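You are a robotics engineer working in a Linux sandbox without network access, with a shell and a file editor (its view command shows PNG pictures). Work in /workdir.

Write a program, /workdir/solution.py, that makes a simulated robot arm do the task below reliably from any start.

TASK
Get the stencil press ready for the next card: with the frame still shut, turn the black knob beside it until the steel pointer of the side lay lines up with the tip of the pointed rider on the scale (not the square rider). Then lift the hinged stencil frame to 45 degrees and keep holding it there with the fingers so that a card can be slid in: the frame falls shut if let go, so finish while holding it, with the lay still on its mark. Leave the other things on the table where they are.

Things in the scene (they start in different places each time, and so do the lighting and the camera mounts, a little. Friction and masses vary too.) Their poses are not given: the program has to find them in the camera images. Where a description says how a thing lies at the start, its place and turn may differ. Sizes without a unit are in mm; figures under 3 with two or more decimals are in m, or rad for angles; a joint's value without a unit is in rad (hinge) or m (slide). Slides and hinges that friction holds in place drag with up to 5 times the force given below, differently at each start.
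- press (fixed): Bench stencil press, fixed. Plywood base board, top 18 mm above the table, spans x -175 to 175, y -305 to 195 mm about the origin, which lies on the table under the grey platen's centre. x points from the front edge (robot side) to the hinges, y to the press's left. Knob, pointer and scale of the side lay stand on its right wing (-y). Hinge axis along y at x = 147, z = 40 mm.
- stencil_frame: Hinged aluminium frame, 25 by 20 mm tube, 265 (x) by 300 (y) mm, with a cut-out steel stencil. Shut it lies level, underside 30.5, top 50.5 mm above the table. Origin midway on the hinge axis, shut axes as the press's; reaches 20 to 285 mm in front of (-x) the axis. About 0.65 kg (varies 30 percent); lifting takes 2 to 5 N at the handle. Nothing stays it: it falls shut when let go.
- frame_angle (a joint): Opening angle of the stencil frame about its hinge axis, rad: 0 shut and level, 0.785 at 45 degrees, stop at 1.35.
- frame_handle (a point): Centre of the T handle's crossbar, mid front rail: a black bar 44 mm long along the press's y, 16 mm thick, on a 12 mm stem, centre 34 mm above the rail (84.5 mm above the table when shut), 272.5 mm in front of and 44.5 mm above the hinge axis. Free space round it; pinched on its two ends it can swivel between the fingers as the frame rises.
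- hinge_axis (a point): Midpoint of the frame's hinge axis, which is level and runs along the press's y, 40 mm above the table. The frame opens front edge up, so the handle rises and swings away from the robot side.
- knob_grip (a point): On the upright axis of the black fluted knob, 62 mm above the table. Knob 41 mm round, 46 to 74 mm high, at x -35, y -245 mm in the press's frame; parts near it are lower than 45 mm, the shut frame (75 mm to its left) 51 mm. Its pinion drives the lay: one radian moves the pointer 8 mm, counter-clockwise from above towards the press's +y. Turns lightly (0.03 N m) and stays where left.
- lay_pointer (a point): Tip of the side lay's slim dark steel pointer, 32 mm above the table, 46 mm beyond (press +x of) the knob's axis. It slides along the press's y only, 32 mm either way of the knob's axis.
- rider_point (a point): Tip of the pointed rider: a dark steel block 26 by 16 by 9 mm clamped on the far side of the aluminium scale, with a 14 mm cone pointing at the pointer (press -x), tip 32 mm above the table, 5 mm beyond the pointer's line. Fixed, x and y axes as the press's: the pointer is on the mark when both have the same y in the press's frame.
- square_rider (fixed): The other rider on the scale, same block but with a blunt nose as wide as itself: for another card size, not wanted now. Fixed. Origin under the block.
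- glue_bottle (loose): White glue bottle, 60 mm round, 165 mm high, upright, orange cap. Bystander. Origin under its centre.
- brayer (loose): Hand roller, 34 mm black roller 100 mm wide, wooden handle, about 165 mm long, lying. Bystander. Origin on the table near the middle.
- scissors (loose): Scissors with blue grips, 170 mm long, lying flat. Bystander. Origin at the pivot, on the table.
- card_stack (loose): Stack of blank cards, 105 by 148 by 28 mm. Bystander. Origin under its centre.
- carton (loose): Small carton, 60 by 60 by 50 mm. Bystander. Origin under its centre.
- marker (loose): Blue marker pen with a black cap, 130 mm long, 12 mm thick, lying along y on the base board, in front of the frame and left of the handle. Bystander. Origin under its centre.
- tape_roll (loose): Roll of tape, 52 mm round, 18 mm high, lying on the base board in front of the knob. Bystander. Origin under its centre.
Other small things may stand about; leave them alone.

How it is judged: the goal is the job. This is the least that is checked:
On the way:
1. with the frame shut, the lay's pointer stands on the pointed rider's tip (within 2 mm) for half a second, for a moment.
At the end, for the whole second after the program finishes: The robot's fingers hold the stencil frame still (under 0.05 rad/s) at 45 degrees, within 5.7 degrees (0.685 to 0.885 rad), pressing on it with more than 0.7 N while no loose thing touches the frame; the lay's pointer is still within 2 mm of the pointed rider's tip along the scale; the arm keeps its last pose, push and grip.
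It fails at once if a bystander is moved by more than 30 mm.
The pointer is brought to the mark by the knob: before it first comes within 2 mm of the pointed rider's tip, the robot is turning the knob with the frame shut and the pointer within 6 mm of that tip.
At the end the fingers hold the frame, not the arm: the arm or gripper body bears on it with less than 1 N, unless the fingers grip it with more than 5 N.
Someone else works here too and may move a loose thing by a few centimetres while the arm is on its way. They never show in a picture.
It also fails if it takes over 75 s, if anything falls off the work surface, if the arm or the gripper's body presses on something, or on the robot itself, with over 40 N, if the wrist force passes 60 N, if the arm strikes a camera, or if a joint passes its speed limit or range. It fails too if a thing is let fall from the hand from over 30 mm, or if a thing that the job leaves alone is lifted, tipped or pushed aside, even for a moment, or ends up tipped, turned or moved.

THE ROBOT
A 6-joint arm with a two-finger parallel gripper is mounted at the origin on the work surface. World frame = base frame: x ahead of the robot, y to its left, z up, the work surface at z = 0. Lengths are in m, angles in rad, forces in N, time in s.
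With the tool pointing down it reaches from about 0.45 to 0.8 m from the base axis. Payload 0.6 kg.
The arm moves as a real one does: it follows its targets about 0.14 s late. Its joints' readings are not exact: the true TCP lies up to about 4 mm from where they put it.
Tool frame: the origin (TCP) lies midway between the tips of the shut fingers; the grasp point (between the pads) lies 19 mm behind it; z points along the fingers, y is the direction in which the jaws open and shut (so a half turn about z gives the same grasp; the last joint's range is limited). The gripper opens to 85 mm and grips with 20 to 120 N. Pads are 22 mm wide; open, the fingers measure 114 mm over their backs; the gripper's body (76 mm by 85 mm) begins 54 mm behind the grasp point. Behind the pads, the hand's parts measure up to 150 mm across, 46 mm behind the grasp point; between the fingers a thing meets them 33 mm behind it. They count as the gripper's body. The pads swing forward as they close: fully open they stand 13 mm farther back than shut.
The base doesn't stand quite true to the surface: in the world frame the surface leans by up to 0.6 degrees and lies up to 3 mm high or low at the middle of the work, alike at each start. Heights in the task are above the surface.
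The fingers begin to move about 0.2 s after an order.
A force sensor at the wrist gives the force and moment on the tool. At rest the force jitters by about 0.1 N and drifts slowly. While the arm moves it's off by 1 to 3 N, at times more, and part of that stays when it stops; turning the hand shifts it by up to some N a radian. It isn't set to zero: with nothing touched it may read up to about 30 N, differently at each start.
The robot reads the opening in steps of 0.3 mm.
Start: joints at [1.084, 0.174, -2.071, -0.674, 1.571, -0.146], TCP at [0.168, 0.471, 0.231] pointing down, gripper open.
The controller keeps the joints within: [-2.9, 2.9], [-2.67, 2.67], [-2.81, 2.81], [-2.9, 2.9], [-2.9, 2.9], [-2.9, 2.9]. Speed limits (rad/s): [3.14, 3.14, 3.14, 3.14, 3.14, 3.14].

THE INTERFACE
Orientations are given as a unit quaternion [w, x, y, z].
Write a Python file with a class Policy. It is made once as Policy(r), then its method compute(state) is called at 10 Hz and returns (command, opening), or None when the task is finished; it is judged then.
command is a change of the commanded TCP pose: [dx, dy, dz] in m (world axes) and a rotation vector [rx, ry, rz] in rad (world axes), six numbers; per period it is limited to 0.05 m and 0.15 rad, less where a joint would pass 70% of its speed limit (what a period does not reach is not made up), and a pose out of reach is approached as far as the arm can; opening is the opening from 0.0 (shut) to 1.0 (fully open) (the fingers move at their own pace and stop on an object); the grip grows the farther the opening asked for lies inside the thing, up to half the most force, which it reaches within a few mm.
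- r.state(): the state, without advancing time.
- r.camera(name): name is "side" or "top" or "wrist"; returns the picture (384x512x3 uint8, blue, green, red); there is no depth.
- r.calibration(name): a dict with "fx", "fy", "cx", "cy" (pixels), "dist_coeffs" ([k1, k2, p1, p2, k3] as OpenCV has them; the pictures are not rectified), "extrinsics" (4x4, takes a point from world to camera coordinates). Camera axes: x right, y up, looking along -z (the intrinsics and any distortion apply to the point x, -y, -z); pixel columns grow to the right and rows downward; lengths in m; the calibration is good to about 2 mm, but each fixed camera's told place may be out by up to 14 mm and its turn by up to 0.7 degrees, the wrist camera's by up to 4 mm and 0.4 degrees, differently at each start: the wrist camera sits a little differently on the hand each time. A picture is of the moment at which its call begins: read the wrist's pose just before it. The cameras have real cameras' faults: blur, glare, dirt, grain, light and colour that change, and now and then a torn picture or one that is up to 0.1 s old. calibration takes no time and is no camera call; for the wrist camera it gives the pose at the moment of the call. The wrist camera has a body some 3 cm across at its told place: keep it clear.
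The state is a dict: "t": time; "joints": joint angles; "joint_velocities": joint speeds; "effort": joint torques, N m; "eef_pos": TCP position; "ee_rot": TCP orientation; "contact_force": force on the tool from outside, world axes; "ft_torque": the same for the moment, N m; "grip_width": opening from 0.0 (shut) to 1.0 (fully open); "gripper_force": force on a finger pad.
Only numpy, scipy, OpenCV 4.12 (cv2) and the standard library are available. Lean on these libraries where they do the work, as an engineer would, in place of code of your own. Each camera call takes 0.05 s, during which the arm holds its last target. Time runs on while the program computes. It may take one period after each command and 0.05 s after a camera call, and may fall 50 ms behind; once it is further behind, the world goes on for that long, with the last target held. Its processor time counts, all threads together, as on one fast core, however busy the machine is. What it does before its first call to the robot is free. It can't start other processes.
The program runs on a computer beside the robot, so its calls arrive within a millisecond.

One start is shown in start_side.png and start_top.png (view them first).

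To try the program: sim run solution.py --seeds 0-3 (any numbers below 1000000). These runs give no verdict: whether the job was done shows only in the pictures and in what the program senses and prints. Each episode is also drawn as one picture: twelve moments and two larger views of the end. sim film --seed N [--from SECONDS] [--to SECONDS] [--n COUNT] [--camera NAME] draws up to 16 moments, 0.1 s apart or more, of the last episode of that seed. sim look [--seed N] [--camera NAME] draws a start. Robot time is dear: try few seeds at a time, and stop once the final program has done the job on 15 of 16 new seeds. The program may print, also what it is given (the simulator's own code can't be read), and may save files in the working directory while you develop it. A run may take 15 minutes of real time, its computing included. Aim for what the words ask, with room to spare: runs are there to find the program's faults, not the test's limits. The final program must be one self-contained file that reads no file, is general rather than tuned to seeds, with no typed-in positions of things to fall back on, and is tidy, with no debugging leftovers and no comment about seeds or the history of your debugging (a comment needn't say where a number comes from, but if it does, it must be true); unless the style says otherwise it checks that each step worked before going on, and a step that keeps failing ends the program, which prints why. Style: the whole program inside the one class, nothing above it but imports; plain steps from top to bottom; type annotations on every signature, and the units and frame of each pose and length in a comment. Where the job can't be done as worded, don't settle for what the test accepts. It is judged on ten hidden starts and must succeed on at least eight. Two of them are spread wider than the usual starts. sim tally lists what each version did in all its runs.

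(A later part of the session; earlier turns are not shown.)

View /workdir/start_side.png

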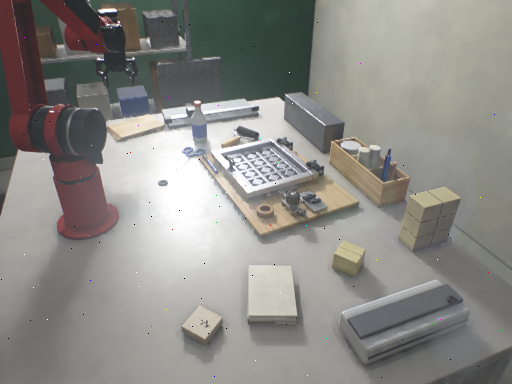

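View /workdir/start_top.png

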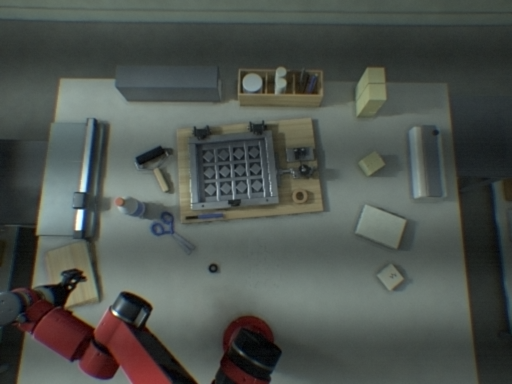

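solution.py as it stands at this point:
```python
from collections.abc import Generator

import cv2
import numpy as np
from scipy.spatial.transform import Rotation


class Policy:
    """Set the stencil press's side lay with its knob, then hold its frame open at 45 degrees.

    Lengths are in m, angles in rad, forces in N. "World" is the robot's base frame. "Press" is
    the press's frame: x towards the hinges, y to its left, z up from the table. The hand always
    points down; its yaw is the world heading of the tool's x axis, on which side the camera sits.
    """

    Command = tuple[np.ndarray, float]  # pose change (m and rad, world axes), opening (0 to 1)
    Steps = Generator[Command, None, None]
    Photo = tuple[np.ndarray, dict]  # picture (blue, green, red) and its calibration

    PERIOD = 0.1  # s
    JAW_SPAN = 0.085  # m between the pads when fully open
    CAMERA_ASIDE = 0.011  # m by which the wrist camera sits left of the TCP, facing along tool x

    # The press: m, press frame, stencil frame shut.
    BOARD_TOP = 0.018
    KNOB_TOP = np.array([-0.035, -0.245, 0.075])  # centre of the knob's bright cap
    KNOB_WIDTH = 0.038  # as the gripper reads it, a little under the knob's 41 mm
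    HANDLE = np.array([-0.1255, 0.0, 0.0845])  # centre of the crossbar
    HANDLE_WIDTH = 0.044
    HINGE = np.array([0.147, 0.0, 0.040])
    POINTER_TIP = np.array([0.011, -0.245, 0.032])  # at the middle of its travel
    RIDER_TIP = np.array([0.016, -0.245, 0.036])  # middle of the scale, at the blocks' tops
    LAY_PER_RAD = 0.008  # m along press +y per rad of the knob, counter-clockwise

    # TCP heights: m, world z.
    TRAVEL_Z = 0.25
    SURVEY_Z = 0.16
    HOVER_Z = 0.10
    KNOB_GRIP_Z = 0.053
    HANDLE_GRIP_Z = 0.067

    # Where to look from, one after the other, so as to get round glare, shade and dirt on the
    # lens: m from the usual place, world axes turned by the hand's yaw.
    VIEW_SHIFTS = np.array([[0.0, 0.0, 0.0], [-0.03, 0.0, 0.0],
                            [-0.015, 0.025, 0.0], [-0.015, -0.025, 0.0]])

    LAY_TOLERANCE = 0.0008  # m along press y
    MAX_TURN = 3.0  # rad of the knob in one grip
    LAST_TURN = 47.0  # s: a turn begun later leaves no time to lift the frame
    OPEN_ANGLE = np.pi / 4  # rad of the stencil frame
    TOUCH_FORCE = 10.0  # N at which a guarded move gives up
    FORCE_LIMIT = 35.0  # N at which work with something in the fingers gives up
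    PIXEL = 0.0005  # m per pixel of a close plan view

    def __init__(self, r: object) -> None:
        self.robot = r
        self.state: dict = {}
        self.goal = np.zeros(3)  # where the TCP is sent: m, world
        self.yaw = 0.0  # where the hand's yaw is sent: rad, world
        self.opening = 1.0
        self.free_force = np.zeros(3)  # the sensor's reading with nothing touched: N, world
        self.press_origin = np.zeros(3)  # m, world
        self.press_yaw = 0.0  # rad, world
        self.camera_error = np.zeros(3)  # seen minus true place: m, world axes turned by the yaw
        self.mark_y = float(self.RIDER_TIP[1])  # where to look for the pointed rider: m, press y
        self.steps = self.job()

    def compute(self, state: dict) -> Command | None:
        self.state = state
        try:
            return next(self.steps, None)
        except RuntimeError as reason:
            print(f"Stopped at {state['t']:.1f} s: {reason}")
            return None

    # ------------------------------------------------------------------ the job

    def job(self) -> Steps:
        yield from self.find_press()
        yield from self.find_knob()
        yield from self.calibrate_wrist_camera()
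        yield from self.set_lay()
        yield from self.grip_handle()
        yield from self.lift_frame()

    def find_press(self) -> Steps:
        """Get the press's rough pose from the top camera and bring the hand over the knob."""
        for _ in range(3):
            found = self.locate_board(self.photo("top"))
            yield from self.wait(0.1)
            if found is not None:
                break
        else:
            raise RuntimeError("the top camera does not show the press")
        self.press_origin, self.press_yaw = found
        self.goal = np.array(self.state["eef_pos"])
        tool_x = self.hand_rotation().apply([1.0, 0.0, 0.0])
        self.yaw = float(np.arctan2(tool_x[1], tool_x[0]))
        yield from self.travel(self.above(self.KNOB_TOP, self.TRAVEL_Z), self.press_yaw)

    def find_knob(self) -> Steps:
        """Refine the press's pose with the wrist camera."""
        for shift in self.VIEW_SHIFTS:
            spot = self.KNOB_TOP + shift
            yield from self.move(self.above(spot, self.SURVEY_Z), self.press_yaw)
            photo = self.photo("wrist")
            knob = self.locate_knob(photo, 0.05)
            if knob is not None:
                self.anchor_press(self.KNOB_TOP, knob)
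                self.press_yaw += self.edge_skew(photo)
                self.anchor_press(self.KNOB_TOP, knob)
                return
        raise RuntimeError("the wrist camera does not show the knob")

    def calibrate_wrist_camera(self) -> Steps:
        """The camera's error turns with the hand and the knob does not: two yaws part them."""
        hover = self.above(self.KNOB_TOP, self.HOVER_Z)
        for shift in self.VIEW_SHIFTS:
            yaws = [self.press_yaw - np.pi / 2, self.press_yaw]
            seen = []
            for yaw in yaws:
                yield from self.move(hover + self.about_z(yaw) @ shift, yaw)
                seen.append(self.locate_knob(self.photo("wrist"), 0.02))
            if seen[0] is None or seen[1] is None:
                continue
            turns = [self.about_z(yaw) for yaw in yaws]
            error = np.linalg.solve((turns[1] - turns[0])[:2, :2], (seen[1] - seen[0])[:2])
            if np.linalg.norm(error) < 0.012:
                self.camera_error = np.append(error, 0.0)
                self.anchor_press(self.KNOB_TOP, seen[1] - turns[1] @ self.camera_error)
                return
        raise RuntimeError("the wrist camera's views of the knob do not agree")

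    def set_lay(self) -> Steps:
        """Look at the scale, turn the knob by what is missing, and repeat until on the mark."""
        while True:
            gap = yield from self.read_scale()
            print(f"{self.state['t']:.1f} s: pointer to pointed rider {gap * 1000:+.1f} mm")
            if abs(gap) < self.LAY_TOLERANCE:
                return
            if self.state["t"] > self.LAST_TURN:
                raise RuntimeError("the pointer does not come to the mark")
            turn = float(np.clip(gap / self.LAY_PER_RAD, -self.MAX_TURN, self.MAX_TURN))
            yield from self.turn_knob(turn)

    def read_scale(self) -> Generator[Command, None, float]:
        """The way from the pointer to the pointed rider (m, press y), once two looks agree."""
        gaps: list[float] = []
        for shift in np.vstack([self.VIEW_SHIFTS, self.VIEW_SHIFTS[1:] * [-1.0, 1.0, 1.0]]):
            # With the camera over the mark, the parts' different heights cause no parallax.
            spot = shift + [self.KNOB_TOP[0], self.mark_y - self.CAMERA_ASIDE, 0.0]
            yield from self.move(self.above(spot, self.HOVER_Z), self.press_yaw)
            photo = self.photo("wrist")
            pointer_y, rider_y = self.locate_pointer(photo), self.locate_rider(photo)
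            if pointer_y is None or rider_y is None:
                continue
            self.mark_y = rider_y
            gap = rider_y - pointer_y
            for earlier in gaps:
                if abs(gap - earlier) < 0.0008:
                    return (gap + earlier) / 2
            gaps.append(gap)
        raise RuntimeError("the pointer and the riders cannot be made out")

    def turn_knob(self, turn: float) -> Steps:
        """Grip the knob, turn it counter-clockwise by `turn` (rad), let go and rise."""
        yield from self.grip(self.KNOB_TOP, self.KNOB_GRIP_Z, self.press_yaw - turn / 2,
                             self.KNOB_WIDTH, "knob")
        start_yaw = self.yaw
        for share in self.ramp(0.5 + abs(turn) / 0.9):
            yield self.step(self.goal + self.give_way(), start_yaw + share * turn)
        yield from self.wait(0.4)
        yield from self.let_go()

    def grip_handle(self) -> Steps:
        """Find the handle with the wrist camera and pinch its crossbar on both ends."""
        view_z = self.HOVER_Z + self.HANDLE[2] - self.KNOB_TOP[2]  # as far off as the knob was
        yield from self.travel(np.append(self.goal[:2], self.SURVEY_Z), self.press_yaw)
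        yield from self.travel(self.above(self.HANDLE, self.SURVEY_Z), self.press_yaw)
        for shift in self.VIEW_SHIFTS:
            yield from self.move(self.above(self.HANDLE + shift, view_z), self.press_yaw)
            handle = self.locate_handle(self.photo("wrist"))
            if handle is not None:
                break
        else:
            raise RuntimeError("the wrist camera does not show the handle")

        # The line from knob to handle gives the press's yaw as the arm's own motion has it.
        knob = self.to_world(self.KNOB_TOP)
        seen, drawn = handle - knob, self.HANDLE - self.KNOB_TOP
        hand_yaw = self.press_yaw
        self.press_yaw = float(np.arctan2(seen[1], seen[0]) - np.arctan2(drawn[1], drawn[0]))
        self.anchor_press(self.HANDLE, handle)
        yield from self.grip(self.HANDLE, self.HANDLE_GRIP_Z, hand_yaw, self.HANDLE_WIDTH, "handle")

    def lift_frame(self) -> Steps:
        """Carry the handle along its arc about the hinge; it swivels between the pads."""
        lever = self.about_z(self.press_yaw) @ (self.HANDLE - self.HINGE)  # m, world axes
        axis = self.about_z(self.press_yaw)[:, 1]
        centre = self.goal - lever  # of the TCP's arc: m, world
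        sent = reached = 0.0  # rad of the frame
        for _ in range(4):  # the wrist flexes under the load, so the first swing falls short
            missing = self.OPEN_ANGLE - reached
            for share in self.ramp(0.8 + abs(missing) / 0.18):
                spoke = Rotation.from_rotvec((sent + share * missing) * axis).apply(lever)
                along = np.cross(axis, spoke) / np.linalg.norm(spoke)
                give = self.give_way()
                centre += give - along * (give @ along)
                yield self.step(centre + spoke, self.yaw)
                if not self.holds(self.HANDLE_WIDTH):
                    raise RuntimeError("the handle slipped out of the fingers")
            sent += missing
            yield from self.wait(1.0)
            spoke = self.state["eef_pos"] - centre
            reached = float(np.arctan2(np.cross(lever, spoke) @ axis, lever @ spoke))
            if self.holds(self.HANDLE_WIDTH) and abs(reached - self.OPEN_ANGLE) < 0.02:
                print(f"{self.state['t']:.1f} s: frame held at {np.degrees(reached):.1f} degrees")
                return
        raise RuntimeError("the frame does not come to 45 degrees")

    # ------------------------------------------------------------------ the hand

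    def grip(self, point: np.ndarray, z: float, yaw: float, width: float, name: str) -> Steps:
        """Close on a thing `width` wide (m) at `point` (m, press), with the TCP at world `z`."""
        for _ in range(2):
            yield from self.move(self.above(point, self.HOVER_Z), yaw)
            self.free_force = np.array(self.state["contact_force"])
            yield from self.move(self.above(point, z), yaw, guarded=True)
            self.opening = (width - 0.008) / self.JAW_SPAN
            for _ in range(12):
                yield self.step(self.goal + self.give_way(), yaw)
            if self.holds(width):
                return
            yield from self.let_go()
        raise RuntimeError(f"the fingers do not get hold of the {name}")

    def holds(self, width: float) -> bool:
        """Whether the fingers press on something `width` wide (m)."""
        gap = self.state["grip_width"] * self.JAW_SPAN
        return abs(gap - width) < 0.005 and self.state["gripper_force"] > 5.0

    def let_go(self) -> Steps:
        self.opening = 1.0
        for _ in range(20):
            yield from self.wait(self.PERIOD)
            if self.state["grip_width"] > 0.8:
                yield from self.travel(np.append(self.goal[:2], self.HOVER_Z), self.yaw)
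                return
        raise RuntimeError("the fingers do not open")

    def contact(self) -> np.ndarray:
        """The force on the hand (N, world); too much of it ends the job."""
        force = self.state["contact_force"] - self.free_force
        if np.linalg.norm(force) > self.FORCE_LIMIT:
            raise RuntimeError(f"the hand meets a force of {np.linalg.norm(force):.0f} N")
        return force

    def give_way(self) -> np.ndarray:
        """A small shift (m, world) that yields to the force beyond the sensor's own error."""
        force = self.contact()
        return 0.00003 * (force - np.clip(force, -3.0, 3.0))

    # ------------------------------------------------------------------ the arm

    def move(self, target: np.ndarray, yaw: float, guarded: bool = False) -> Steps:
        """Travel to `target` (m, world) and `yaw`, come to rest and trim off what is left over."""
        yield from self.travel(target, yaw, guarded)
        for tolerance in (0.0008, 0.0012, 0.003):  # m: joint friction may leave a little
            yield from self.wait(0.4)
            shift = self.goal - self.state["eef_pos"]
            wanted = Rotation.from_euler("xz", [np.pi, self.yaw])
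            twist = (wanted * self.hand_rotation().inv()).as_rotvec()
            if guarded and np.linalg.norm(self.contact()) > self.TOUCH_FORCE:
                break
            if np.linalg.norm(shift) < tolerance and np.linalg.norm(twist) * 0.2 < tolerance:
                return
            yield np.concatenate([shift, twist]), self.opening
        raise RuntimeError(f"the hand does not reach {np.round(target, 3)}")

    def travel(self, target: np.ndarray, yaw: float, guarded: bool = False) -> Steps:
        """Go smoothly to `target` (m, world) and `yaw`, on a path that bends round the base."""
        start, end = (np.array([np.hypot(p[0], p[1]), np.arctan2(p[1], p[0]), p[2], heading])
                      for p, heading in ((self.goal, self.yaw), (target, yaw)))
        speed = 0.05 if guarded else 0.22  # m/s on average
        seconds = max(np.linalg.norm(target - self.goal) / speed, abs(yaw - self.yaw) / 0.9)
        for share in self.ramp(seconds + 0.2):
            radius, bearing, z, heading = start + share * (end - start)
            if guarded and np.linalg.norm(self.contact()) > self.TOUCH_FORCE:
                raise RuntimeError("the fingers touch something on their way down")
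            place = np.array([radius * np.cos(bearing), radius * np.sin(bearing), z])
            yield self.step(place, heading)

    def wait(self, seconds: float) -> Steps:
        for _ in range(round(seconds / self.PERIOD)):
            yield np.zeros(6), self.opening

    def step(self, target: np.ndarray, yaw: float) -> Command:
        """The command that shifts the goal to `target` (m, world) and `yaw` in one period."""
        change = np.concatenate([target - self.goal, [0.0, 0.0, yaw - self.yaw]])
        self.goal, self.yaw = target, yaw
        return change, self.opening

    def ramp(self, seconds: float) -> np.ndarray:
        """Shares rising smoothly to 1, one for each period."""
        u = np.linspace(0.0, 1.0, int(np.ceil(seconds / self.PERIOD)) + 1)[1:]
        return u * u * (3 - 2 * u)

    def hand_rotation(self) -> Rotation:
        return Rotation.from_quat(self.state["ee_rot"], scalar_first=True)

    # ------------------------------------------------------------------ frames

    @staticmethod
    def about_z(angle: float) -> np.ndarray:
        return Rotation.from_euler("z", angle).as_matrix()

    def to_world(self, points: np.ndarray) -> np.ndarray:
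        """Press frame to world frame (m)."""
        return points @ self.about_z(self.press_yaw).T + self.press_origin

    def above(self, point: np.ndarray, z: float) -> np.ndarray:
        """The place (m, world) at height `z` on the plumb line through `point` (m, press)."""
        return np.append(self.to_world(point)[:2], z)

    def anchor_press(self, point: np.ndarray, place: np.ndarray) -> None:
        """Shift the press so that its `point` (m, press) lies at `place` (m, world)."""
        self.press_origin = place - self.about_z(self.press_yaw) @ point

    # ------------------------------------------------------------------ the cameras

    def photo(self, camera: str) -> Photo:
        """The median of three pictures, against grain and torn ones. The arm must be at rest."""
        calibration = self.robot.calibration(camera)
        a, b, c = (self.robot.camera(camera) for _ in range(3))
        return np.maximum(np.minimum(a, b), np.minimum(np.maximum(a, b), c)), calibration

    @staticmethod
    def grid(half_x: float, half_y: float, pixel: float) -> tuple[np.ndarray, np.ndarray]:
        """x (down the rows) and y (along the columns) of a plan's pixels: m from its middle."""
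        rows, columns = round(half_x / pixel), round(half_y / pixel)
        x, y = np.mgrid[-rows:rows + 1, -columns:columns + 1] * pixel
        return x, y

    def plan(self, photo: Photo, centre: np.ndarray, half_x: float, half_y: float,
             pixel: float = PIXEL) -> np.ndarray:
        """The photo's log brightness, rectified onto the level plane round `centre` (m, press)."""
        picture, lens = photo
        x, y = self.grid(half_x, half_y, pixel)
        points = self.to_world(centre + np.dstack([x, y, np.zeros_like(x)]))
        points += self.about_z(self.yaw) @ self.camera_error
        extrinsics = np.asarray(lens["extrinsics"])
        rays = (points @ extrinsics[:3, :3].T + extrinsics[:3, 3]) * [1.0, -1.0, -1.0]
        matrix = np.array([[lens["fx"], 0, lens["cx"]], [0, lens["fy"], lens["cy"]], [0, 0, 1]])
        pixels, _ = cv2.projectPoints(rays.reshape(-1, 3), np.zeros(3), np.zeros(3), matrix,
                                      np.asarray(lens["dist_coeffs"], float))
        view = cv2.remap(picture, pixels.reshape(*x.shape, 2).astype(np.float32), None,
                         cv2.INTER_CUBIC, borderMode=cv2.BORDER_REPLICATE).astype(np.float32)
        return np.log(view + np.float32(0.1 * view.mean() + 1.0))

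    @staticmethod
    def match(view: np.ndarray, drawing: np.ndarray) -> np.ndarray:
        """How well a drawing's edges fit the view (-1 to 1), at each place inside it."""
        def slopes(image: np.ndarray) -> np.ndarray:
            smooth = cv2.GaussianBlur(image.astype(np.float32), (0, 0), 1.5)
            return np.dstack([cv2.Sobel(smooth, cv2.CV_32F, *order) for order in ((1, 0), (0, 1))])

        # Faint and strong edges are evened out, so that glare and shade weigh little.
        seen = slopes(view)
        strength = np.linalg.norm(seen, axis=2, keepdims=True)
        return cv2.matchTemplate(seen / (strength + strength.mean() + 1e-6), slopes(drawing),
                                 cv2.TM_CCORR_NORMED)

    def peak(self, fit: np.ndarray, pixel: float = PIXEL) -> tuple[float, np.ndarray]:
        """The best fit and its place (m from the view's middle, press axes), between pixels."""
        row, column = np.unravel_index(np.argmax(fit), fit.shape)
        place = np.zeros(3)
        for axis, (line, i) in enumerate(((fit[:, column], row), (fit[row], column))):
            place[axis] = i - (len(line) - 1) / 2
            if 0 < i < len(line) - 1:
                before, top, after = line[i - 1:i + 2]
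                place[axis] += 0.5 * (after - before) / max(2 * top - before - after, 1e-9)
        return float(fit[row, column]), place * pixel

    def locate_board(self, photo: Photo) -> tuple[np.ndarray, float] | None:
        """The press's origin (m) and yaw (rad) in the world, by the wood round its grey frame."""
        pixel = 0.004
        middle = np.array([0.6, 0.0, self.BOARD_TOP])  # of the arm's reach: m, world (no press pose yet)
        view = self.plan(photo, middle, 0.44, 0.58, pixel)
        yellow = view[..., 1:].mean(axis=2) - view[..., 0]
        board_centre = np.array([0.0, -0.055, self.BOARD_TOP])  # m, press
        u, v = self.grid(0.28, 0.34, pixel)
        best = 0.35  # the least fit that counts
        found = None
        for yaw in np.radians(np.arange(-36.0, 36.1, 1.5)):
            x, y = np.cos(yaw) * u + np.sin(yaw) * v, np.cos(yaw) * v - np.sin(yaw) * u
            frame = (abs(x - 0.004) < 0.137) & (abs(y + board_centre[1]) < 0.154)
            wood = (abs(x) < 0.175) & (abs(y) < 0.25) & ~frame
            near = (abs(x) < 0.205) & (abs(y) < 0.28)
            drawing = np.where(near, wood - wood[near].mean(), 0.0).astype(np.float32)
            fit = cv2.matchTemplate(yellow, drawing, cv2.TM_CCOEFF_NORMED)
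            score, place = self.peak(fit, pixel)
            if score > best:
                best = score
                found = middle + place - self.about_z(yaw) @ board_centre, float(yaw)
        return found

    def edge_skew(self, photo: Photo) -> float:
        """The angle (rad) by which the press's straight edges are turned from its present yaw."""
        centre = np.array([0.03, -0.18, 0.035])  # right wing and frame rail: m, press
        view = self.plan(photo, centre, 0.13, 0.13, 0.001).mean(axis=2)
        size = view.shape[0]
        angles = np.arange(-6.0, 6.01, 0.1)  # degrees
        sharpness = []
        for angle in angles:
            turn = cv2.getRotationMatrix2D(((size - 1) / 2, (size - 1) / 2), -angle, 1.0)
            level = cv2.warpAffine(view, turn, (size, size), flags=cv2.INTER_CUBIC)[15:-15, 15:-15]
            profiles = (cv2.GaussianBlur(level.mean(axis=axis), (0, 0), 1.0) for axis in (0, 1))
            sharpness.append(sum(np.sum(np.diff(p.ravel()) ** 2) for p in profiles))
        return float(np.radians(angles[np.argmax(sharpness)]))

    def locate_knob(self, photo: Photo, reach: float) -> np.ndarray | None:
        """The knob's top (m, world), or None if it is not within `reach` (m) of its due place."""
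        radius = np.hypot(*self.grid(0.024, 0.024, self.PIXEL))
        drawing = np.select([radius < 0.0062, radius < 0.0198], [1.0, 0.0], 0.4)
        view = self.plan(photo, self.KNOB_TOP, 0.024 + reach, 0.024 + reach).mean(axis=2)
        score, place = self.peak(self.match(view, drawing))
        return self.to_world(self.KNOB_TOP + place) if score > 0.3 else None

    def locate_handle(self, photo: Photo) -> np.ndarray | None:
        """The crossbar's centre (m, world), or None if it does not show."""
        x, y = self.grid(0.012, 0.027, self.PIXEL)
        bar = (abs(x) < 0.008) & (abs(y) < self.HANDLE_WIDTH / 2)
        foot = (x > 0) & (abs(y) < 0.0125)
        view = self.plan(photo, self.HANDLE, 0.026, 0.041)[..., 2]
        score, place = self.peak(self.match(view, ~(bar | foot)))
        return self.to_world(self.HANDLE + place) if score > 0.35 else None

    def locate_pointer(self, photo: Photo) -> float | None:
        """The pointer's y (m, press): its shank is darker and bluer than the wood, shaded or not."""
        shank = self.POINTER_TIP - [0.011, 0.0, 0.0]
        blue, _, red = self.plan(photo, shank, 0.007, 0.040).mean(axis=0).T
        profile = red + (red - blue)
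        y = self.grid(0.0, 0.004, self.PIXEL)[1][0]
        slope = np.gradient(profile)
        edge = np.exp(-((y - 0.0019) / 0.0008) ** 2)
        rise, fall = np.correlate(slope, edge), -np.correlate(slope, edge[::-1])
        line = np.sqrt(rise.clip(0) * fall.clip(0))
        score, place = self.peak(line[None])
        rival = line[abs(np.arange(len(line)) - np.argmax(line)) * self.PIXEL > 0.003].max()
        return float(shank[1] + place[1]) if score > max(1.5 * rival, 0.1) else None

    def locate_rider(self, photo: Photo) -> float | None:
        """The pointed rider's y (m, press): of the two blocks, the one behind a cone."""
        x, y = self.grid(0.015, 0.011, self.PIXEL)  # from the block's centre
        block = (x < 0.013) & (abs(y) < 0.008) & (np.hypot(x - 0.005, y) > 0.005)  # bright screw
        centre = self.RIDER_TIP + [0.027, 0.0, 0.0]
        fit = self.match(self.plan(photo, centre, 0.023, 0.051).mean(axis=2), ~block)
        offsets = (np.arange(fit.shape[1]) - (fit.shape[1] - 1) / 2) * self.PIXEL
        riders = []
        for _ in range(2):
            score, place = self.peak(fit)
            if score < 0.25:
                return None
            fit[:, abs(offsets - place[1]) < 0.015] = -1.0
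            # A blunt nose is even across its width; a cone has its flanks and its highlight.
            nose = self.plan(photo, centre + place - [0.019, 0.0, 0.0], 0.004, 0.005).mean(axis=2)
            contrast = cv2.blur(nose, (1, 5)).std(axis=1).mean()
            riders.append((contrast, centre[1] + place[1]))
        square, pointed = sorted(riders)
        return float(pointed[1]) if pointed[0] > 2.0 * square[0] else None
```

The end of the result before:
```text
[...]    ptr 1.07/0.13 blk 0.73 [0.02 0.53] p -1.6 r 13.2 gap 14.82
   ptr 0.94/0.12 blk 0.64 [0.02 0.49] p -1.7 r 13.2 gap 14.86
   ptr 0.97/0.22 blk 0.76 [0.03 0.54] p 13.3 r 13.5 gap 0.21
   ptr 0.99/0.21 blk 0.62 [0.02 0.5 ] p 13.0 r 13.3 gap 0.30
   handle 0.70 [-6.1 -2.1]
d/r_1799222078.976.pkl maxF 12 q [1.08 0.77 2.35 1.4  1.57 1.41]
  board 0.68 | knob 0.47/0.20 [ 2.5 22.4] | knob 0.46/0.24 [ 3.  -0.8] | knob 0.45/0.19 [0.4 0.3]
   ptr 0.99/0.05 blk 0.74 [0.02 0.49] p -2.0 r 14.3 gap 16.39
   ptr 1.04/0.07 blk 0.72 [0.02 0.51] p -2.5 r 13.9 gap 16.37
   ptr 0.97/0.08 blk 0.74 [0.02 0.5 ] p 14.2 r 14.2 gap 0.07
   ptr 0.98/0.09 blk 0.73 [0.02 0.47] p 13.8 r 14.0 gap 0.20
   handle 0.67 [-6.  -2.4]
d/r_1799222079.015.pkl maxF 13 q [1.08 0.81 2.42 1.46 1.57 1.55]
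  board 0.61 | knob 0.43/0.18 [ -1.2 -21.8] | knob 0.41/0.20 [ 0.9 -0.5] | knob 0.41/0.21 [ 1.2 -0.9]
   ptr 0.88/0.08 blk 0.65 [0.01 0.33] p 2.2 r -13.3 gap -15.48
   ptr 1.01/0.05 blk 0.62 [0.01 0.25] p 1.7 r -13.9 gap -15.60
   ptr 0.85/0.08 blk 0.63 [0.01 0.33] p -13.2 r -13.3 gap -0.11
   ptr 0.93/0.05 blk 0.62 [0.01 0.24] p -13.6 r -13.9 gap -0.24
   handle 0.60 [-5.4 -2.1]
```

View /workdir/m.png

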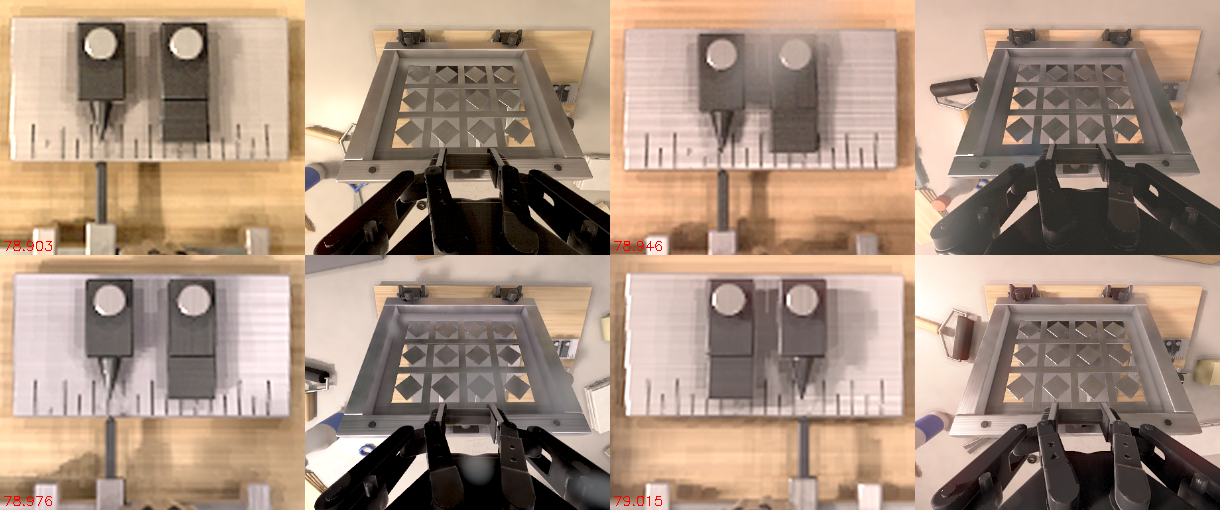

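```bash
cd /workdir; python3 - <<'E'
s=open('solution.py').read()
def rep(a,b):
    global s
    assert a in s,a
    s=s.replace(a,b)
rep('''        pixel = 0.004
        middle = np.array([0.6, 0.0, self.BOARD_TOP])  # of the arm's reach: m, world (no press pose yet)
''','''        pixel = 0.004  # m
        # The search covers the arm's reach; until the press is found, its frame is the world's.
        middle = np.array([0.6, 0.0, self.BOARD_TOP])  # m, world
''')
rep("its shank is darker and bluer than the wood, shaded or not.","its shank is darker and bluer than the wood.")
rep("so the first swing falls short","so a swing may fall short")
rep('''    def locate_board(''','''    # ------------------------------------------------------------------ finding the parts
    # The sizes of views and drawings are in m along the press's axes, from their own middles.

    def locate_board(''')
rep("            self.opening = (width - 0.008) / self.JAW_SPAN","            self.opening = (width - 0.008) / self.JAW_SPAN  # 8 mm inside it: a firm grip")
rep("        return 0.00003 * (force - np.clip(force, -3.0, 3.0))","        return 0.00003 * (force - np.clip(force, -3.0, 3.0))  # m per N beyond 3 N")
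rep("            if np.linalg.norm(error) < 0.012:","            if np.linalg.norm(error) < 0.012:  # m")
rep("                if abs(gap - earlier) < 0.0008:","                if abs(gap - earlier) < 0.0008:  # m")
rep("        return abs(gap - width) < 0.005 and self.state[\"gripper_force\"] > 5.0","        return abs(gap - width) < 0.005 and self.state[\"gripper_force\"] > 5.0  # m, N")
rep('''            if np.linalg.norm(shift) < tolerance and np.linalg.norm(twist) * 0.2 < tolerance:
''','''            sway = np.linalg.norm(twist) * 0.2  # m, over about the hand's length
            if max(np.linalg.norm(shift), sway) < tolerance:
''')
rep("    def job(self) -> Steps:\n","    def job(self) -> Steps:\n        \"\"\"Each step yields one command a period, and raises RuntimeError if it keeps failing.\"\"\"\n")
open('solution.py','w').write(s)
E
awk 'length>100' solution.py; sim run solution.py --seeds 200-207
```

```text
seed 200: ran (39.12 s, 0.27 s of it while the program computed)
  peaks (forces smoothed over 0.04 s; joint_speed as a share of its limit): {'wrist_N': 13.44, 'joint_speed': 0.38}
  printed:
    13.0 s: pointer to pointed rider +16.6 mm
    24.8 s: pointer to pointed rider +0.1 mm
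    37.8 s: frame held at 44.2 degrees
seed 201: ran (38.06 s, 0.21 s of it while the program computed)
  peaks (forces smoothed over 0.04 s; joint_speed as a share of its limit): {'wrist_N': 12.44, 'joint_speed': 0.37}
  printed:
    12.9 s: pointer to pointed rider +13.1 mm
    23.8 s: pointer to pointed rider +0.3 mm
    36.8 s: frame held at 44.3 degrees
seed 202: ran (41.0 s, 0.25 s of it while the program computed)
  peaks (forces smoothed over 0.04 s; joint_speed as a share of its limit): {'wrist_N': 11.29, 'joint_speed': 0.37}
  printed:
    13.2 s: pointer to pointed rider -15.2 mm
    24.6 s: pointer to pointed rider -0.2 mm
    39.7 s: frame held at 45.0 degrees
seed 203: ran (39.88 s, 0.23 s of it while the program computed)
  peaks (forces smoothed over 0.04 s; joint_speed as a share of its limit): {'wrist_N': 14.41, 'joint_speed': 0.37}
  printed:
    13.0 s: pointer to pointed rider +19.6 mm
    25.6 s: pointer to pointed rider +0.3 mm
    38.6 s: frame held at 44.2 degrees
seed 204: ran (37.06 s, 0.21 s of it while the program computed)
  peaks (forces smoothed over 0.04 s; joint_speed as a share of its limit): {'wrist_N': 13.09, 'joint_speed': 0.38}
  printed:
    13.3 s: pointer to pointed rider -6.2 mm
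    22.2 s: pointer to pointed rider -0.3 mm
    35.8 s: frame held at 44.2 degrees
seed 205: ran (39.08 s, 0.23 s of it while the program computed)
  peaks (forces smoothed over 0.04 s; joint_speed as a share of its limit): {'wrist_N': 12.01, 'joint_speed': 0.38}
  printed:
    13.0 s: pointer to pointed rider -16.3 mm
    24.7 s: pointer to pointed rider -0.0 mm
    37.8 s: frame held at 44.3 degrees
seed 206: ran (36.32 s, 0.17 s of it while the program computed)
  peaks (forces smoothed over 0.04 s; joint_speed as a share of its limit): {'wrist_N': 11.15, 'joint_speed': 0.38}
  printed:
    13.0 s: pointer to pointed rider +6.5 mm
    22.0 s: pointer to pointed rider +0.1 mm
    35.0 s: frame held at 44.4 degrees
seed 207: ran (38.05 s, 0.2 s of it while the program computed)
  peaks (forces smoothed over 0.04 s; joint_speed as a share of its limit): {'wrist_N': 12.23, 'joint_speed': 0.38}
  printed:
    12.8 s: pointer to pointed rider -13.7 mm
    23.6 s: pointer to pointed rider -0.1 mm
    36.8 s: frame held at 44.4 degrees
seed 200 drawn, picture: /workdir/pics/film_25_200.png
seed 201 drawn, picture: /workdir/pics/film_25_201.png
seed 202 drawn, picture: /workdir/pics/film_25_202.png
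seed 203 drawn, picture: /workdir/pics/film_25_203.png
seed 204 drawn, picture: /workdir/pics/film_25_204.png
seed 205 drawn, picture: /workdir/pics/film_25_205.png
seed 206 drawn, picture: /workdir/pics/film_25_206.png
seed 207 drawn, picture: /workdir/pics/film_25_207.png
8 run
```

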